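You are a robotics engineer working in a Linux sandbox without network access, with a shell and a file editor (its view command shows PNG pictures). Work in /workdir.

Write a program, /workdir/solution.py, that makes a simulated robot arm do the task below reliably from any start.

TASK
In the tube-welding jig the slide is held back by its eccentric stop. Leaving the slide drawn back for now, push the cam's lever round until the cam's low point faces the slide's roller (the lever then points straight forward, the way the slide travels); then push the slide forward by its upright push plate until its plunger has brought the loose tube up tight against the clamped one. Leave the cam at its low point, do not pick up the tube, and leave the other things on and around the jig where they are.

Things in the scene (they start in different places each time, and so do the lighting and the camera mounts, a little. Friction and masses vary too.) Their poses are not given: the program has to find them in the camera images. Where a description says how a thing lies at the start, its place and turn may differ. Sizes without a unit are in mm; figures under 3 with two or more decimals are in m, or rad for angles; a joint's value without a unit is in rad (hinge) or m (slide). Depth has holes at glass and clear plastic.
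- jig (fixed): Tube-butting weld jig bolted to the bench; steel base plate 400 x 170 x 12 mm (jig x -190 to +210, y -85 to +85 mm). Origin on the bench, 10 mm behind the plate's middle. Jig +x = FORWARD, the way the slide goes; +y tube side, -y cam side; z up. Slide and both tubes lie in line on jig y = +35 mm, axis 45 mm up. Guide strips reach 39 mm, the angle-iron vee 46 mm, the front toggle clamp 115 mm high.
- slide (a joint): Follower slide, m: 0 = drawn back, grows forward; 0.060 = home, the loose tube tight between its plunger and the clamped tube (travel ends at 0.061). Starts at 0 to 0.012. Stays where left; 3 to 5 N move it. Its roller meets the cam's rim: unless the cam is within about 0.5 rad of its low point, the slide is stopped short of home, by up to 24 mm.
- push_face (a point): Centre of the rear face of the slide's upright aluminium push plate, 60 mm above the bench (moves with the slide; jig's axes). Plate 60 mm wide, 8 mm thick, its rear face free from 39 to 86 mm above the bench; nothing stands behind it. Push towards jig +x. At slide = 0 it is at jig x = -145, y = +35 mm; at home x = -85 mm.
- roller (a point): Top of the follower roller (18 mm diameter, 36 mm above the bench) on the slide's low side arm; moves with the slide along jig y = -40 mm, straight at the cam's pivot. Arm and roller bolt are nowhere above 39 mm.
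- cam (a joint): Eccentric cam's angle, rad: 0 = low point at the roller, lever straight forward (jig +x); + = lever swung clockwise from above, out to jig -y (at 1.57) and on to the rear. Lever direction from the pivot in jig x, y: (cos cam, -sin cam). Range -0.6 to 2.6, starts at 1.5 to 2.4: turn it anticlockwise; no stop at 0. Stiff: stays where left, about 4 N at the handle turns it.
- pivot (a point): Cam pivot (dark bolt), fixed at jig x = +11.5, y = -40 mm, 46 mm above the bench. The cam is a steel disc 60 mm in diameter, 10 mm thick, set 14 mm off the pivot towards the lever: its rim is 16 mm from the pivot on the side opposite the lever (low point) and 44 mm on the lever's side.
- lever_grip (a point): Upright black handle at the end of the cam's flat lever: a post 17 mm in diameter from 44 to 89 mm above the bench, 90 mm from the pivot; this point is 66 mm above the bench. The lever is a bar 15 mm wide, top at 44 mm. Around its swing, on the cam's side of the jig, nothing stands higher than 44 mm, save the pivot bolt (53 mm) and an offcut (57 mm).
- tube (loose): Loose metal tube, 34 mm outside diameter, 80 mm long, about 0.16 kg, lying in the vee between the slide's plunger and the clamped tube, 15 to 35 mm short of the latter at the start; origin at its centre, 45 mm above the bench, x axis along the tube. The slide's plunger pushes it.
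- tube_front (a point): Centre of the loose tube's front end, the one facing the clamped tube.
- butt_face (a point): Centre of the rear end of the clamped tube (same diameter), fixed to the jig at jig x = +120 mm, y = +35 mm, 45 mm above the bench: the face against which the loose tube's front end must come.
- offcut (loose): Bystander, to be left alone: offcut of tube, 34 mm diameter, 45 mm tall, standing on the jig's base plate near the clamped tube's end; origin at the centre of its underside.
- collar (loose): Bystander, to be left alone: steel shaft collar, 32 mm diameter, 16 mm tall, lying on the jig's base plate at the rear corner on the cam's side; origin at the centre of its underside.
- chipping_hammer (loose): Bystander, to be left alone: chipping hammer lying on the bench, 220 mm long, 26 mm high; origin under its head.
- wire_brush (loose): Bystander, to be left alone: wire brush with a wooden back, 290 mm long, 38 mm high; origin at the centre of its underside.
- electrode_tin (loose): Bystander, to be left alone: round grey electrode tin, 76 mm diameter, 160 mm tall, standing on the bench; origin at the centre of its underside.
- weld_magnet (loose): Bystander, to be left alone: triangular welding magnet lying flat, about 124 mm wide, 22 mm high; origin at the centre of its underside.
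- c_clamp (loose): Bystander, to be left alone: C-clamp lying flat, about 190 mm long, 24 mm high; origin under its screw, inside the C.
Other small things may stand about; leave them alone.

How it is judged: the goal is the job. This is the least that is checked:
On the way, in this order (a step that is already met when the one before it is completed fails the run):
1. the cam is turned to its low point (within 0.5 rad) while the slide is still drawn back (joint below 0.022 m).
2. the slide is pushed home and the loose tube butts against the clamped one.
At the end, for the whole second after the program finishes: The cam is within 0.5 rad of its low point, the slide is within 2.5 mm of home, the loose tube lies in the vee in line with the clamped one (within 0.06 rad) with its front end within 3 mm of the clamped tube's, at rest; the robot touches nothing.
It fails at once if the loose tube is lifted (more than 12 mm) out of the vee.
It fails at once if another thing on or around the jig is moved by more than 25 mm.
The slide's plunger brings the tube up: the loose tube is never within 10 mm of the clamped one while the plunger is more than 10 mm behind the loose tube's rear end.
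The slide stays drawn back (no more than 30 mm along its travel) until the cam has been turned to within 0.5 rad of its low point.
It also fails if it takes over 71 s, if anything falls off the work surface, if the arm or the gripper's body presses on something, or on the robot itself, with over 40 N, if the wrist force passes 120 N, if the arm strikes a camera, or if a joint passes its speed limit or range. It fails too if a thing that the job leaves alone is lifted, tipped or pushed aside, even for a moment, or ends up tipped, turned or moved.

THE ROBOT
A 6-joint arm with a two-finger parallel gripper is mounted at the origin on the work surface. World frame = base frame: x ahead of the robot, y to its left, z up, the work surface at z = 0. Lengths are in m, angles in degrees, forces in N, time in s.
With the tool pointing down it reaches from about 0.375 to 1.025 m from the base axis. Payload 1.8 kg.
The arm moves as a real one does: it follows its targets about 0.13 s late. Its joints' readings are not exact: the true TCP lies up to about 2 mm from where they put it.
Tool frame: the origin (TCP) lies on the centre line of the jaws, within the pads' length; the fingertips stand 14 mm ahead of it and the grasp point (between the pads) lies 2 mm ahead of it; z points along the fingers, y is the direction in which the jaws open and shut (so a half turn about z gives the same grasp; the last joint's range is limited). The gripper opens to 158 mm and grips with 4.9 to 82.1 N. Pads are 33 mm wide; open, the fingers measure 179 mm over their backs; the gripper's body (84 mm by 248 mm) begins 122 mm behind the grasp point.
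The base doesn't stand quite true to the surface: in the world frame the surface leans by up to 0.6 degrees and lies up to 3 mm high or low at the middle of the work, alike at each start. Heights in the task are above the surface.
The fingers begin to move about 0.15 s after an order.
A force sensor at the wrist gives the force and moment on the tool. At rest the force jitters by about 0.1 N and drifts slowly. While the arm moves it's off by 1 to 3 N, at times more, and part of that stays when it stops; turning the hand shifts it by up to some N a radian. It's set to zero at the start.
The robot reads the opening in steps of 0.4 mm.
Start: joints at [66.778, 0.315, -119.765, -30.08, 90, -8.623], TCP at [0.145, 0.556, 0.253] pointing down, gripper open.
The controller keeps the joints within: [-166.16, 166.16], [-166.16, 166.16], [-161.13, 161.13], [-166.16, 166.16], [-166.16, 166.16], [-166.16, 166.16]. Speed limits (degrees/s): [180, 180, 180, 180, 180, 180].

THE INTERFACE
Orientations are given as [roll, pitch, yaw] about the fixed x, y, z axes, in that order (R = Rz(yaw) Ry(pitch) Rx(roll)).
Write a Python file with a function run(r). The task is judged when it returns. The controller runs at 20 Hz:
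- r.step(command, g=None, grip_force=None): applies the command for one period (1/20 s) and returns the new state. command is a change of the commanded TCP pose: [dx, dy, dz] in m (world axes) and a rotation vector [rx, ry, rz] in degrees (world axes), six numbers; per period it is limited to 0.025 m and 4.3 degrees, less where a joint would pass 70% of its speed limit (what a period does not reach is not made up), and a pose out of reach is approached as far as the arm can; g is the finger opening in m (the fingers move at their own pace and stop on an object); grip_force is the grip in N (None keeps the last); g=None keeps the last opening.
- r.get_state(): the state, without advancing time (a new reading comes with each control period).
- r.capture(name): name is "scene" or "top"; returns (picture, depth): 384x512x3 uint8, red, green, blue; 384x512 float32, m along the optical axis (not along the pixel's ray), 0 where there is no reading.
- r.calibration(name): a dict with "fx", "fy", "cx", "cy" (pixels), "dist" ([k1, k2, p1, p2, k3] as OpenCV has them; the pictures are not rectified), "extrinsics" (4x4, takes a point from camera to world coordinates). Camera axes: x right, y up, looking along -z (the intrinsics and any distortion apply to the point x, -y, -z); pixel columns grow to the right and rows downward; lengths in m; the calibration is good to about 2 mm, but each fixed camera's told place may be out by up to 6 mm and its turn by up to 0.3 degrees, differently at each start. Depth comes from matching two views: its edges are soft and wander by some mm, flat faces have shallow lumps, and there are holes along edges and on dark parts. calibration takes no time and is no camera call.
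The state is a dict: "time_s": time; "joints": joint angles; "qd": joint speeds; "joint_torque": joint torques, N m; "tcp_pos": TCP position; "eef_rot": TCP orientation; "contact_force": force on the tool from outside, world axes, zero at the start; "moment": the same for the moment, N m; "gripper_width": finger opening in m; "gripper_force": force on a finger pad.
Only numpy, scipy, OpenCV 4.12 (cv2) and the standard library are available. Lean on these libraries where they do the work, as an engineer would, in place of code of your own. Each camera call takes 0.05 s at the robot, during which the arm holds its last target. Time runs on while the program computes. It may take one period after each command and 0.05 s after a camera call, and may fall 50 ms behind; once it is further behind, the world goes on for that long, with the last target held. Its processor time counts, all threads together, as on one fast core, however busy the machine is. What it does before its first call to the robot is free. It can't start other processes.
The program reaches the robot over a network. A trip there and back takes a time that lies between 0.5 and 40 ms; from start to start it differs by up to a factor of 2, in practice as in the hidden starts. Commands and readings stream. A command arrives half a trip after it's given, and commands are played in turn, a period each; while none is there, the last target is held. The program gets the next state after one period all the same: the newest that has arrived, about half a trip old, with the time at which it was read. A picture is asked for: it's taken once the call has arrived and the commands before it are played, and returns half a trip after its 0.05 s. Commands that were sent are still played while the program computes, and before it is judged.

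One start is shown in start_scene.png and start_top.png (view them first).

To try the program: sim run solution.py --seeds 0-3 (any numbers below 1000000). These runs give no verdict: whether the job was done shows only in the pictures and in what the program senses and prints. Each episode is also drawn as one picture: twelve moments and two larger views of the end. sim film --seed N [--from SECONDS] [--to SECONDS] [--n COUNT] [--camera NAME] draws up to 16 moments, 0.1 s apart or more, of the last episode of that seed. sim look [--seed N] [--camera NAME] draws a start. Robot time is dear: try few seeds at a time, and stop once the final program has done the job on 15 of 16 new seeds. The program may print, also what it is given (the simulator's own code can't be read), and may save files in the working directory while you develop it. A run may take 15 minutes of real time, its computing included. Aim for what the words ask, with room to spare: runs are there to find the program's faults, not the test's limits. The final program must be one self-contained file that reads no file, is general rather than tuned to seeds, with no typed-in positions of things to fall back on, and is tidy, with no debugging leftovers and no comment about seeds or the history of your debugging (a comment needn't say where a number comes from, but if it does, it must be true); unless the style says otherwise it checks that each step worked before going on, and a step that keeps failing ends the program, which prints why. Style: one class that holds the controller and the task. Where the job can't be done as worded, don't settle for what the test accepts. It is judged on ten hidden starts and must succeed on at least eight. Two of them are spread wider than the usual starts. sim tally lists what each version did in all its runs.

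View /workdir/start_scene.png

View /workdir/start_top.png

```bash
cd /workdir; ls -la; sim --help; sim run --help; sim look --help; nproc; python3 -c "import cv2,scipy,numpy;print(cv2.__version__)"; python3 -c "import matplotlib"
```

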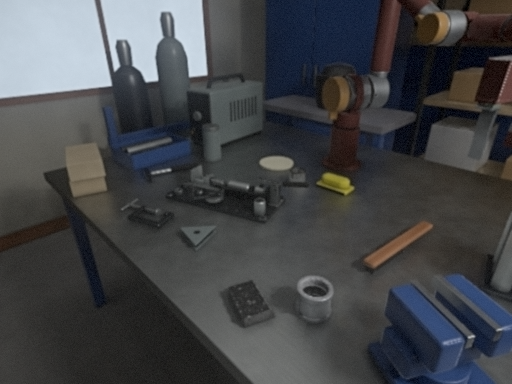

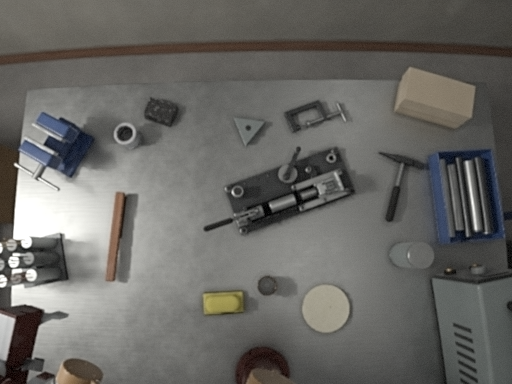

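```text
total 536
drwxr-xr-x  3 agent agent   4096 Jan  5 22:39 .
drwxr-xr-x 23 root  root    4096 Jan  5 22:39 ..
drwxr-xr-x  2 agent agent   4096 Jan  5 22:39 pics
-rw-r--r--  1 agent agent 272153 Jan  1  1970 start_scene.png
-rw-r--r--  1 agent agent 260512 Jan  1  1970 start_top.png
usage: sim [-h] {run,look,film,tally} ...

positional arguments:
  {run,look,film,tally}

options:
  -h, --help            show this help message and exit
usage: sim run [-h] [--seeds SEEDS] [--film] program

positional arguments:
  program

options:
  -h, --help     show this help message and exit
  --seeds SEEDS
  --film
usage: sim look [-h] [--seed SEED] [--camera CAMERA]

options:
  -h, --help       show this help message and exit
  --seed SEED
  --camera CAMERA
4
4.12.0
Traceback (most recent call last):
  File "<string>", line 1, in <module>
    import matplotlib
ModuleNotFoundError: No module named 'matplotlib'
```

```bash
cd /workdir; mkdir -p data; cat > grab.py <<'E'
import numpy as np, pickle, os
def run(r):
    d={'state':r.get_state()}
    for n in('top','scene'):
        d[n]=[r.capture(n) for _ in range(4)]; d[n+'_cal']=r.calibration(n)
    k=int(abs(d['top_cal']['extrinsics'][0][3])*1e7)
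    pickle.dump(d,open(f'data/g{k}.pkl','wb'))
    print(k)
E
sim run grab.py --seeds 0-7; ls data pics; sim tally
```

```text
seed 0: ran (1.74 s)
  peaks (forces smoothed over 0.04 s; joint_speed as a share of its limit): {'wrist_N': 2.56, 'joint_speed': 0.01}
  printed:
    4174553
seed 1: ran (1.72 s)
  peaks (forces smoothed over 0.04 s; joint_speed as a share of its limit): {'wrist_N': 2.56, 'joint_speed': 0.01}
  printed:
    3992286
seed 2: ran (1.74 s)
  peaks (forces smoothed over 0.04 s; joint_speed as a share of its limit): {'wrist_N': 2.56, 'joint_speed': 0.01}
  printed:
    4105483
seed 3: ran (1.72 s)
  peaks (forces smoothed over 0.04 s; joint_speed as a share of its limit): {'wrist_N': 2.56, 'joint_speed': 0.01}
  printed:
    4246188
seed 4: ran (1.73 s)
  peaks (forces smoothed over 0.04 s; joint_speed as a share of its limit): {'wrist_N': 2.56, 'joint_speed': 0.01}
  printed:
    4017848
seed 5: ran (1.73 s)
  peaks (forces smoothed over 0.04 s; joint_speed as a share of its limit): {'wrist_N': 2.56, 'joint_speed': 0.01}
  printed:
    4109189
seed 6: ran (1.72 s)
  peaks (forces smoothed over 0.04 s; joint_speed as a share of its limit): {'wrist_N': 2.56, 'joint_speed': 0.01}
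  printed:
    4378102
seed 7: ran (1.72 s)
  peaks (forces smoothed over 0.04 s; joint_speed as a share of its limit): {'wrist_N': 2.56, 'joint_speed': 0.01}
  printed:
    3981908
8 run
data:
g3981908.pkl
g3992286.pkl
g4017848.pkl
g4105483.pkl
g4109189.pkl
g4174553.pkl
g4246188.pkl
g4378102.pkl

pics:
version 1, grab.py: 8 runs, on seeds 0-7; peak wrist force 3 N, highest fall 0 mm, largest shift of a thing to be left alone 0 mm
The program as it stands hasn't run.
```

```bash
cd /workdir; i=0; for k in 4174553 3992286 4105483 4246188 4017848 4109189 4378102 3981908; do mv data/g$k.pkl data/s$i.pkl; i=$((i+1)); done
cat > v.py <<'E'
import pickle,numpy as np,cv2
np.set_printoptions(precision=4,suppress=True)
ims=[]
for i in range(8):
    d=pickle.load(open(f'data/s{i}.pkl','rb'))
    if i<2: print(d['state'],d['top_cal'],d['scene_cal'])
    ims.append(d['top'][0][0][...,::-1])
    z=np.array([x[1] for x in d['top']]); c=np.array([x[0] for x in d['top']]).astype(float)
    print(np.median(z.std(0)),np.median(c.std(0)),(z==0).mean(),(z==0).all(0).mean())
cv2.imwrite('pics/all.png',np.vstack([np.hstack(ims[k:k+3]) for k in (0,3)]+[np.hstack(ims[6:]+[ims[0]*0])]))
E
python3 v.py; ls pics
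```

View /workdir/pics/all.png

```text
{'time_s': 0.0, 'joints': array([  66.7862,    0.578 , -120.2847,  -29.7454,   90.0097,   -8.6269]), 'qd': array([-0.1616,  0.8722, -1.861 ,  1.1921, -0.5105,  0.0015]), 'joint_torque': array([ -0.2024, -24.7073,  23.926 ,  -5.3088,  -0.0194,   0.0036]), 'tcp_pos': array([0.1422, 0.5504, 0.2437]), 'eef_rot': array([-179.8228,    1.1032,   75.4147]), 'contact_force': array([0., 0., 0.]), 'moment': array([-0.0001, -0.0013,  0.0008]), 'gripper_force': 0.0, 'gripper_width': 0.157976} {'fx': 366.50878961041116, 'fy': 366.50878961041116, 'cx': 255.58397731737207, 'cy': 194.9081611849527, 'dist': array([-0.1166,  0.    ,  0.    ,  0.    ,  0.    ]), 'extrinsics': array([[-0.0073,  0.9893, -0.1457,  0.4175],
       [-1.    , -0.0074,  0.0001,  0.0125],
       [-0.0009,  0.1457,  0.9893,  1.1954],
       [ 0.    ,  0.    ,  0.    ,  1.    ]])} {'fx': 330.285320966529, 'fy': 330.285320966529, 'cx': 253.8193013313071, 'cy': 191.22245045061007, 'dist': array([0.0242, 0.    , 0.    , 0.    , 0.    ]), 'extrinsics': array([[-0.7359, -0.3004,  0.6068,  1.226 ],
       [ 0.6769, -0.3479,  0.6486,  0.7301],
       [ 0.0163,  0.8881,  0.4594,  0.5544],
       [ 0.    ,  0.    ,  0.    ,  1.    ]])}
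0.0024035804 1.479019945774904 0.033213297526041664 0.012369791666666666
{'time_s': 0.0, 'joints': array([  66.7879,    0.5796, -120.2871,  -29.7471,   90.0102,   -8.6223]), 'qd': array([-0.3063,  0.9742, -1.8301,  1.2705, -0.1077,  0.1841]), 'joint_torque': array([ -0.2005, -24.7187,  23.9304,  -5.3075,  -0.0098,   0.0082]), 'tcp_pos': array([0.1422, 0.5504, 0.2436]), 'eef_rot': array([-179.822 ,    1.1054,   75.4119]), 'contact_force': array([0., 0., 0.]), 'moment': array([0.0146, 0.0097, 0.0055]), 'gripper_force': 0.0, 'gripper_width': 0.157976} {'fx': 366.50878961041116, 'fy': 366.50878961041116, 'cx': 255.58397731737207, 'cy': 194.9081611849527, 'dist': array([-0.1166,  0.    ,  0.    ,  0.    ,  0.    ]), 'extrinsics': array([[-0.0203,  0.988 , -0.1533,  0.3992],
       [-0.9998, -0.0209, -0.0023,  0.0227],
       [-0.0055,  0.1533,  0.9882,  1.2172],
       [ 0.    ,  0.    ,  0.    ,  1.    ]])} {'fx': 330.285320966529, 'fy': 330.285320966529, 'cx': 253.8193013313071, 'cy': 191.22245045061007, 'dist': array([0.0242, 0.    , 0.    , 0.    , 0.    ]), 'extrinsics': array([[-0.72  , -0.2977,  0.6269,  1.2289],
       [ 0.6938, -0.3271,  0.6416,  0.7065],
       [ 0.0141,  0.8969,  0.4421,  0.5175],
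       [ 0.    ,  0.    ,  0.    ,  1.    ]])}
0.0024689746 1.6393596310755 0.03503545125325521 0.012705485026041666
0.0024904525 1.479019945774904 0.036084493001302086 0.013376871744791666
0.0024738573 1.479019945774904 0.03784815470377604 0.0147857666015625
0.002541415 1.479019945774904 0.03683344523111979 0.015141805013020834
0.0024861507 1.5 0.036801656087239586 0.014577229817708334
0.0024016993 1.479019945774904 0.03319422403971354 0.012425740559895834
0.0024839602 1.479019945774904 0.035191853841145836 0.012324015299479166
all.png
```

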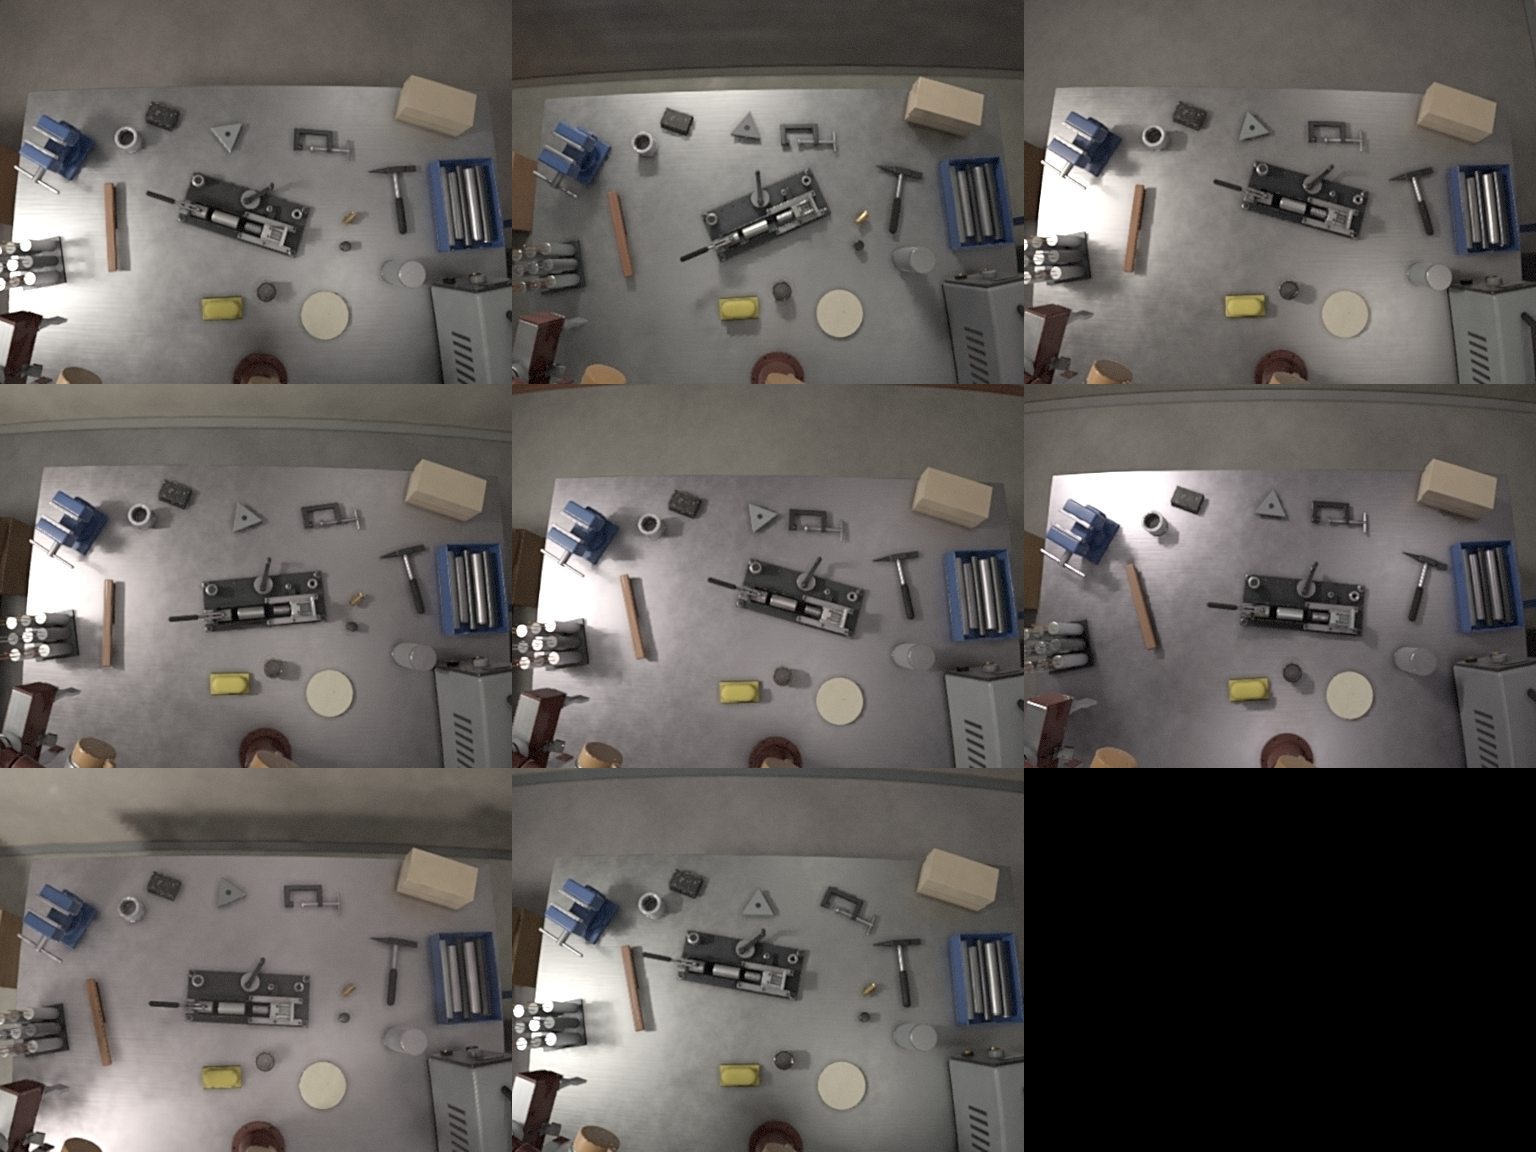

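```bash
cd /workdir; cat > v2.py <<'E'
import pickle,numpy as np,cv2,warnings
warnings.simplefilter('ignore')
np.set_printoptions(precision=4,suppress=True)
def cloud(d,n):
    c=d[n+'_cal'];z=np.array([x[1] for x in d[n]]);z[z==0]=np.nan;z=np.nanmedian(z,0)
    K=np.array([[c['fx'],0,c['cx']],[0,c['fy'],c['cy']],[0,0,1]])
    u,v=np.meshgrid(np.arange(512.),np.arange(384.))
    p=cv2.undistortPoints(np.stack([u,v],-1).reshape(-1,1,2),K,c['dist']).reshape(384,512,2)
    P=np.stack([p[...,0]*z,-p[...,1]*z,-z],-1);E=c['extrinsics']
    return P@E[:3,:3].T+E[:3,3],np.mean([x[0] for x in d[n]],0)
if __name__=='__main__':
  rows=[]
  for i in (0,3,7):
    d=pickle.load(open(f'data/s{i}.pkl','rb'))
    P,c=cloud(d,'top')
    m=(abs(P[...,2])<.02)&(abs(P[...,1])<.5)&(P[...,0]>.3)&(P[...,0]<.9)
    for t in(.01,.005,.004):
        A=np.c_[P[m][:,:2],np.ones(m.sum())];co=np.linalg.lstsq(A,P[m][:,2],rcond=None)[0]
        h=P[...,2]-P[...,:2]@co[:2]-co[2];m&=abs(h)<t
    print(co,h[m].std())
    hc=cv2.applyColorMap(np.clip(np.nan_to_num(h)/.11*255+10,0,255).astype(np.uint8),cv2.COLORMAP_TURBO);hc[np.isnan(h)]=0
    s=np.s_[150:265,130:340]
    rows.append(cv2.resize(np.hstack([np.clip(c[s][...,::-1]*1.4,0,255).astype(np.uint8),hc[s]]),None,fx=4.5,fy=4.5,interpolation=cv2.INTER_CUBIC))
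  cv2.imwrite('pics/h.png',np.vstack(rows))
E
python3 v2.py; sim look --seed 3; sim film --seed 3 --n 2
```

View /workdir/pics/h.png

```text
[-0.0082  0.004   0.007 ] 0.0017070264099869417
[-0.0077  0.0002  0.0029] 0.0017386754420481317
[-0.0037  0.0028 -0.0044] 0.0017598549740651876
picture: /workdir/pics/look_1.png
picture: /workdir/pics/part_0_3.png
```

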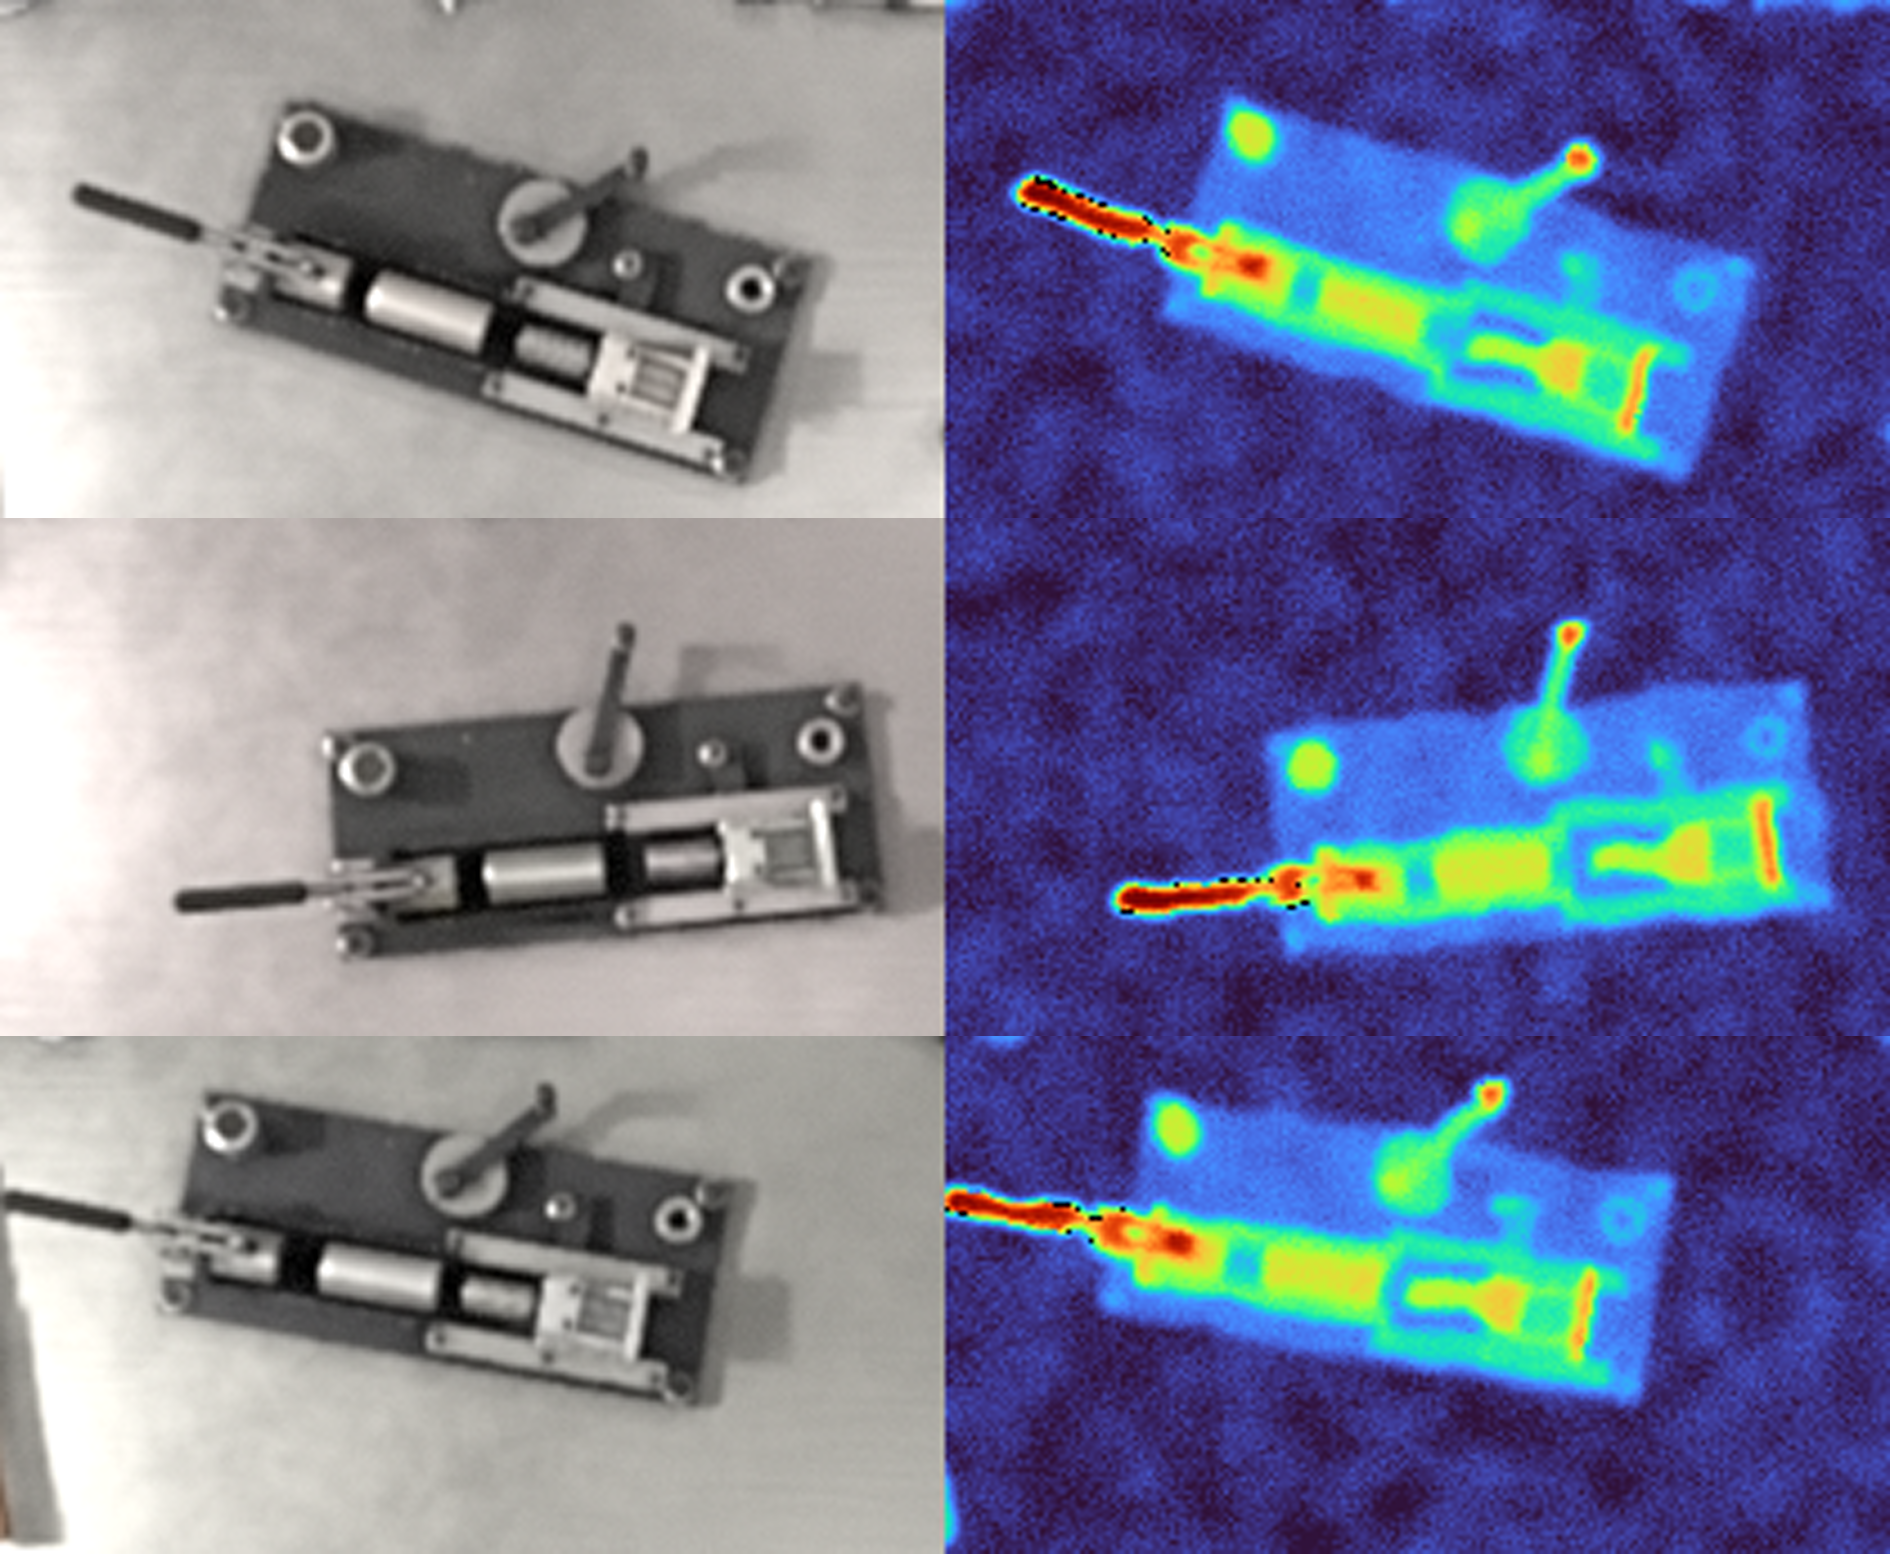

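View /workdir/pics/look_1.png

View /workdir/pics/part_0_3.png

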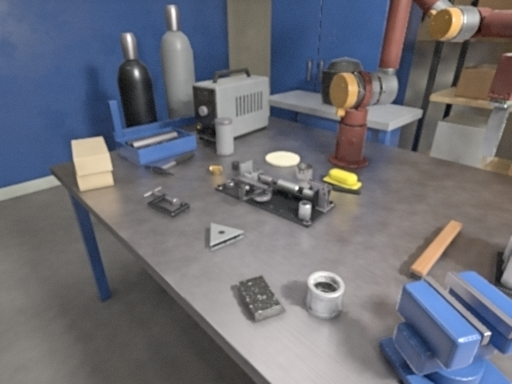

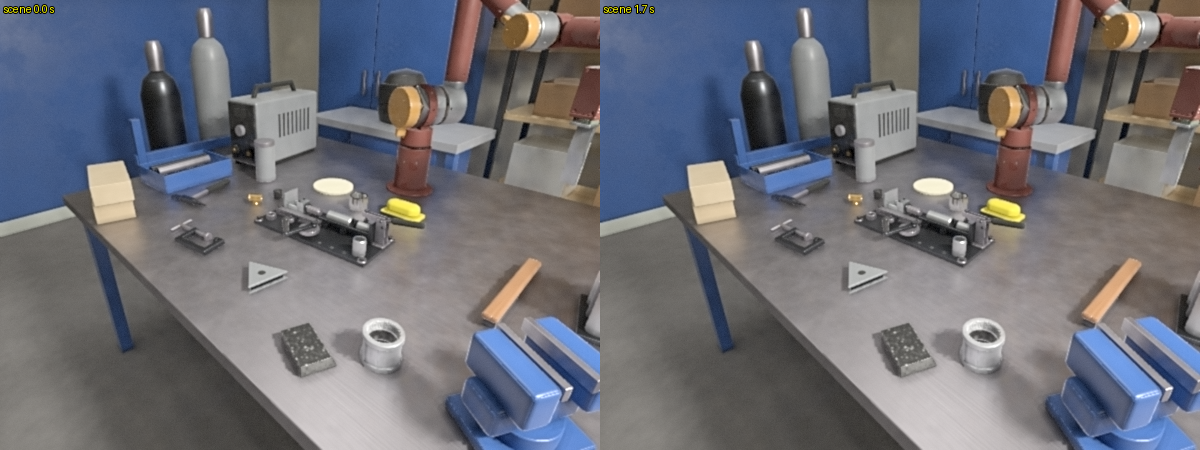

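```bash
cd /workdir; cat > v3.py <<'E'
from v2 import *
from scipy.optimize import least_squares
from scipy.interpolate import griddata
from scipy.special import expit
B=[(-190,210,-85,85,12),(-165,0,-12,82,36),(10,190,12,58,50),(135,205,27,43,85),(225,305,28,42,110),(0,23,-52,-28,48)]
def model(x,y):
    return np.max([h*expit(np.minimum(np.minimum(x-a,b-x),np.minimum(y-c,d-y))/1.5) for a,b,c,d,h in B],0)
def loc(p,q):
    c,s=np.cos(q[2]),np.sin(q[2]);x=p[...,0]-q[0];y=p[...,1]-q[1];return c*x+s*y,-s*x+c*y
Hs=[];Cs=[]
for i in range(8):
    d=pickle.load(open(f'data/s{i}.pkl','rb'));P,c=cloud(d,'top');P=P*1000
    m=(abs(P[...,2])<20)
    for t in(10,5,4):
        A=np.c_[P[m][:,:2],np.ones(m.sum())];co=np.linalg.lstsq(A,P[m][:,2],rcond=None)[0]
        h=P[...,2]-P[...,:2]@co[:2]-co[2];m=abs(h)<t
    ok=h>-20;p=P[ok];hh=h[ok];cc=c[ok]
    X,Y=np.meshgrid(np.arange(100,1100,5.),np.arange(-800,800,5.))
    H=griddata(p[:,:2],hh,(X,Y),'nearest').astype(np.float32)
    if i==0: cv2.imwrite('pics/w.png',cv2.resize(cv2.applyColorMap(np.clip(H/300*255,0,255).astype(np.uint8).T[::-1,::-1],cv2.COLORMAP_TURBO),None,fx=3,fy=3)); print('rack',H[(X>250)&(X<450)&(Y>550)].max())
    g=np.stack(np.meshgrid(*[np.arange(-240,241,5.)]*2),-1);best=[]
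    for a in np.radians(np.arange(0,360,4)):
        T=model(*loc(g,(0,0,a))).astype(np.float32)
        R=cv2.matchTemplate(np.clip(H,0,60),np.clip(T,0,60),cv2.TM_CCOEFF_NORMED);_,v,_,l=cv2.minMaxLoc(R);best.append((v,X[0,l[0]+48],Y[l[1]+48,0],a))
    b=max(best);q=b[1:]
    x,y=loc(p,q);s=(x>-215)&(x<320)&(abs(y)<105)
    q=least_squares(lambda q:model(*loc(p[s],q))-hh[s],q,loss='cauchy',f_scale=3,x_scale=[1,1,.005]).x
    print(i,np.round(b,2),q,co, co@[600,0,1], max(k[0] for k in best if np.cos(k[3]-b[3])<.8))
    x,y=loc(p,q);s=(x>-250)&(x<350)&(abs(y)<180)
    G=tuple(np.meshgrid(np.arange(-220,330,1.),np.arange(110,-150,-1.)))
    Hs.append(griddata((x[s],y[s]),hh[s],G));Cs.append(griddata((x[s],y[s]),cc[s],G))
H=np.median(Hs,0);C=np.mean(Cs,0)
im=[cv2.resize(k,None,fx=3,fy=3) for k in(cv2.applyColorMap(np.clip(H/120*255,0,255).astype(np.uint8),cv2.COLORMAP_TURBO),np.clip(C[...,::-1]*1.4,0,255).astype(np.uint8))]
for k in im:
    for x in range(-200,330,50): cv2.line(k,((x+220)*3,0),((x+220)*3,780),(255,255,255));cv2.putText(k,str(x),((x+220)*3,15),0,.5,(255,255,255))
    for y in range(-100,101,50): cv2.line(k,(0,(110-y)*3),(1650,(110-y)*3),(255,255,255));cv2.putText(k,str(y),(0,(110-y)*3),0,.5,(255,255,255))
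cv2.imwrite('pics/m.png',np.vstack(im))
np.set_printoptions(linewidth=200)
print([(x,int(H[75,x+220])) for x in range(-200,325,5)])
for x in(-155,-120,-90,-45,-10,60,110,130,170,200,270): print(x,H[10:140:4,x+220].astype(int))
E
python3 v3.py
```

View /workdir/pics/m.png

View /workdir/pics/w.png

```text
rack 429.15903
0 [  0.87 530.    45.     1.26] [528.8579  44.7576   1.2529] [-0.0085  0.004   7.1884] 2.0611953564554852 0.5828520059585571
1 [  0.87 530.    25.     1.95] [529.177   26.2224   1.9662] [-0.0101  0.0067  2.6977] -3.3521971056820004 0.5722425580024719
2 [  0.86 580.   -85.     1.33] [578.0477 -84.3884   1.3119] [-0.0054  0.003  11.6119] 8.342746799322983 0.6262733936309814
3 [  0.88 500.     5.     1.68] [500.5943   2.1628   1.6884] [-0.0081 -0.0004  3.0833] -1.7789056865798312 0.550821840763092
4 [  0.87 540.   -75.     1.33] [534.0095 -82.5232   1.3043] [-0.0082  0.0046  0.3256] -4.623986647917441 0.6086740493774414
5 [  0.87 500.   -70.     1.47] [496.8598 -70.5638   1.4638] [-0.0086  0.0034 -8.1947] -13.354145054549976 0.5582719445228577
6 [  0.86 480.    30.     1.54] [479.5463  26.3578   1.5369] [-0.0073  0.0005  0.4709] -3.9178004524905017 0.5579718351364136
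7 [  0.85 585.   120.     1.4 ] [584.9425 120.5597   1.4186] [-0.0039  0.0025 -4.3658] -6.676935544619656 0.6288001537322998
[(-200, 0), (-195, 3), (-190, 6), (-185, 9), (-180, 11), (-175, 12), (-170, 12), (-165, 12), (-160, 13), (-155, 20), (-150, 33), (-145, 51), (-140, 64), (-135, 67), (-130, 41), (-125, 34), (-120, 34), (-115, 34), (-110, 34), (-105, 37), (-100, 44), (-95, 57), (-90, 62), (-85, 64), (-80, 64), (-75, 63), (-70, 61), (-65, 57), (-60, 53), (-55, 54), (-50, 53), (-45, 54), (-40, 53), (-35, 54), (-30, 54), (-25, 53), (-20, 48), (-15, 38), (-10, 24), (-5, 21), (0, 25), (5, 26), (10, 32), (15, 43), (20, 53), (25, 58), (30, 60), (35, 61), (40, 61), (45, 60), (50, 60), (55, 60), (60, 59), (65, 60), (70, 59), (75, 60), (80, 60), (85, 59), (90, 55), (95, 43), (100, 31), (105, 25), (110, 25), (115, 30), (120, 52), (125, 62), (130, 71), (135, 88), (140, 94), (145, 91), (150, 82), (155, 75), (160, 73), (165, 75), (170, 71), (175, 62), (180, 57), (185, 63), (190, 83), (195, 86), (200, 80), (205, 74), (210, 70), (215, 74), (220, 83), (225, 94), (230, 97), (235, 97), (240, 98), (245, 98), (250, 100), (255, 102), (260, 104), (265, 102), (270, 103), (275, 103), (280, 104), (285, 105), (290, 106), (295, 107), (300, 103), (305, 95), (310, 82), (315, 70), (320, 51)]
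-155 [ 0 -1  0  3 10 21 31 35 35 34 28 23 23 22 21 21 20 20 19 20 21 23 27 33 37 38 31 24 17 14 12 12 16]
-120 [ 0  0  1  3 10 19 30 34 35 36 37 40 41 37 35 34 33 33 35 38 41 42 38 36 35 33 31 25 19 14 11 11 12]
-90 [ 0  0  2  4 10 20 31 34 34 34 37 42 55 61 63 64 62 62 62 60 57 48 40 36 35 34 33 29 26 23 22 23 22]
-45 [ 0  0  0  4 11 20 28 32 33 30 24 18 15 20 38 50 53 51 44 35 25 18 18 26 33 35 31 26 19 14 13 12 12]
-10 [-1  0  0  4 11 21 29 34 34 31 26 21 19 19 23 24 24 23 23 22 19 20 24 31 35 35 31 25 18 14 14 16 23]
60 [ 0  0  2  4  8 11 11 12 20 29 39 43 49 54 58 59 59 58 57 54 48 44 40 33 24 17 14 13 13 13 13 13 11]
110 [ 0  0  1  5  8 11 11 13 15 27 37 38 36 33 29 26 25 26 30 33 37 39 38 30 21 14 12 10 10 10 10 11 11]
130 [-1 -1  0  2  7 10 12 13 15 28 40 44 49 56 63 70 71 69 67 61 50 43 39 31 22 15 12 12 11 12 12 12 11]
170 [ 0  0  0  3  8 11 11 14 17 31 52 59 62 65 71 74 72 73 74 69 62 59 51 40 26 16 12 11 10 10 10 10 12]
200 [-1  0  0  3  9 14 18 18 17 14 14 15 24 49 68 76 79 80 75 67 55 38 21 13 12 11 11 11 11 11 11 11 11]
270 [  0   0   0   0   0   0   0   0   0   0   0   1   0   1  24  77 103  97  83  55  33  15   4   2   0   0   0   0   0   0   0   0   0]
```

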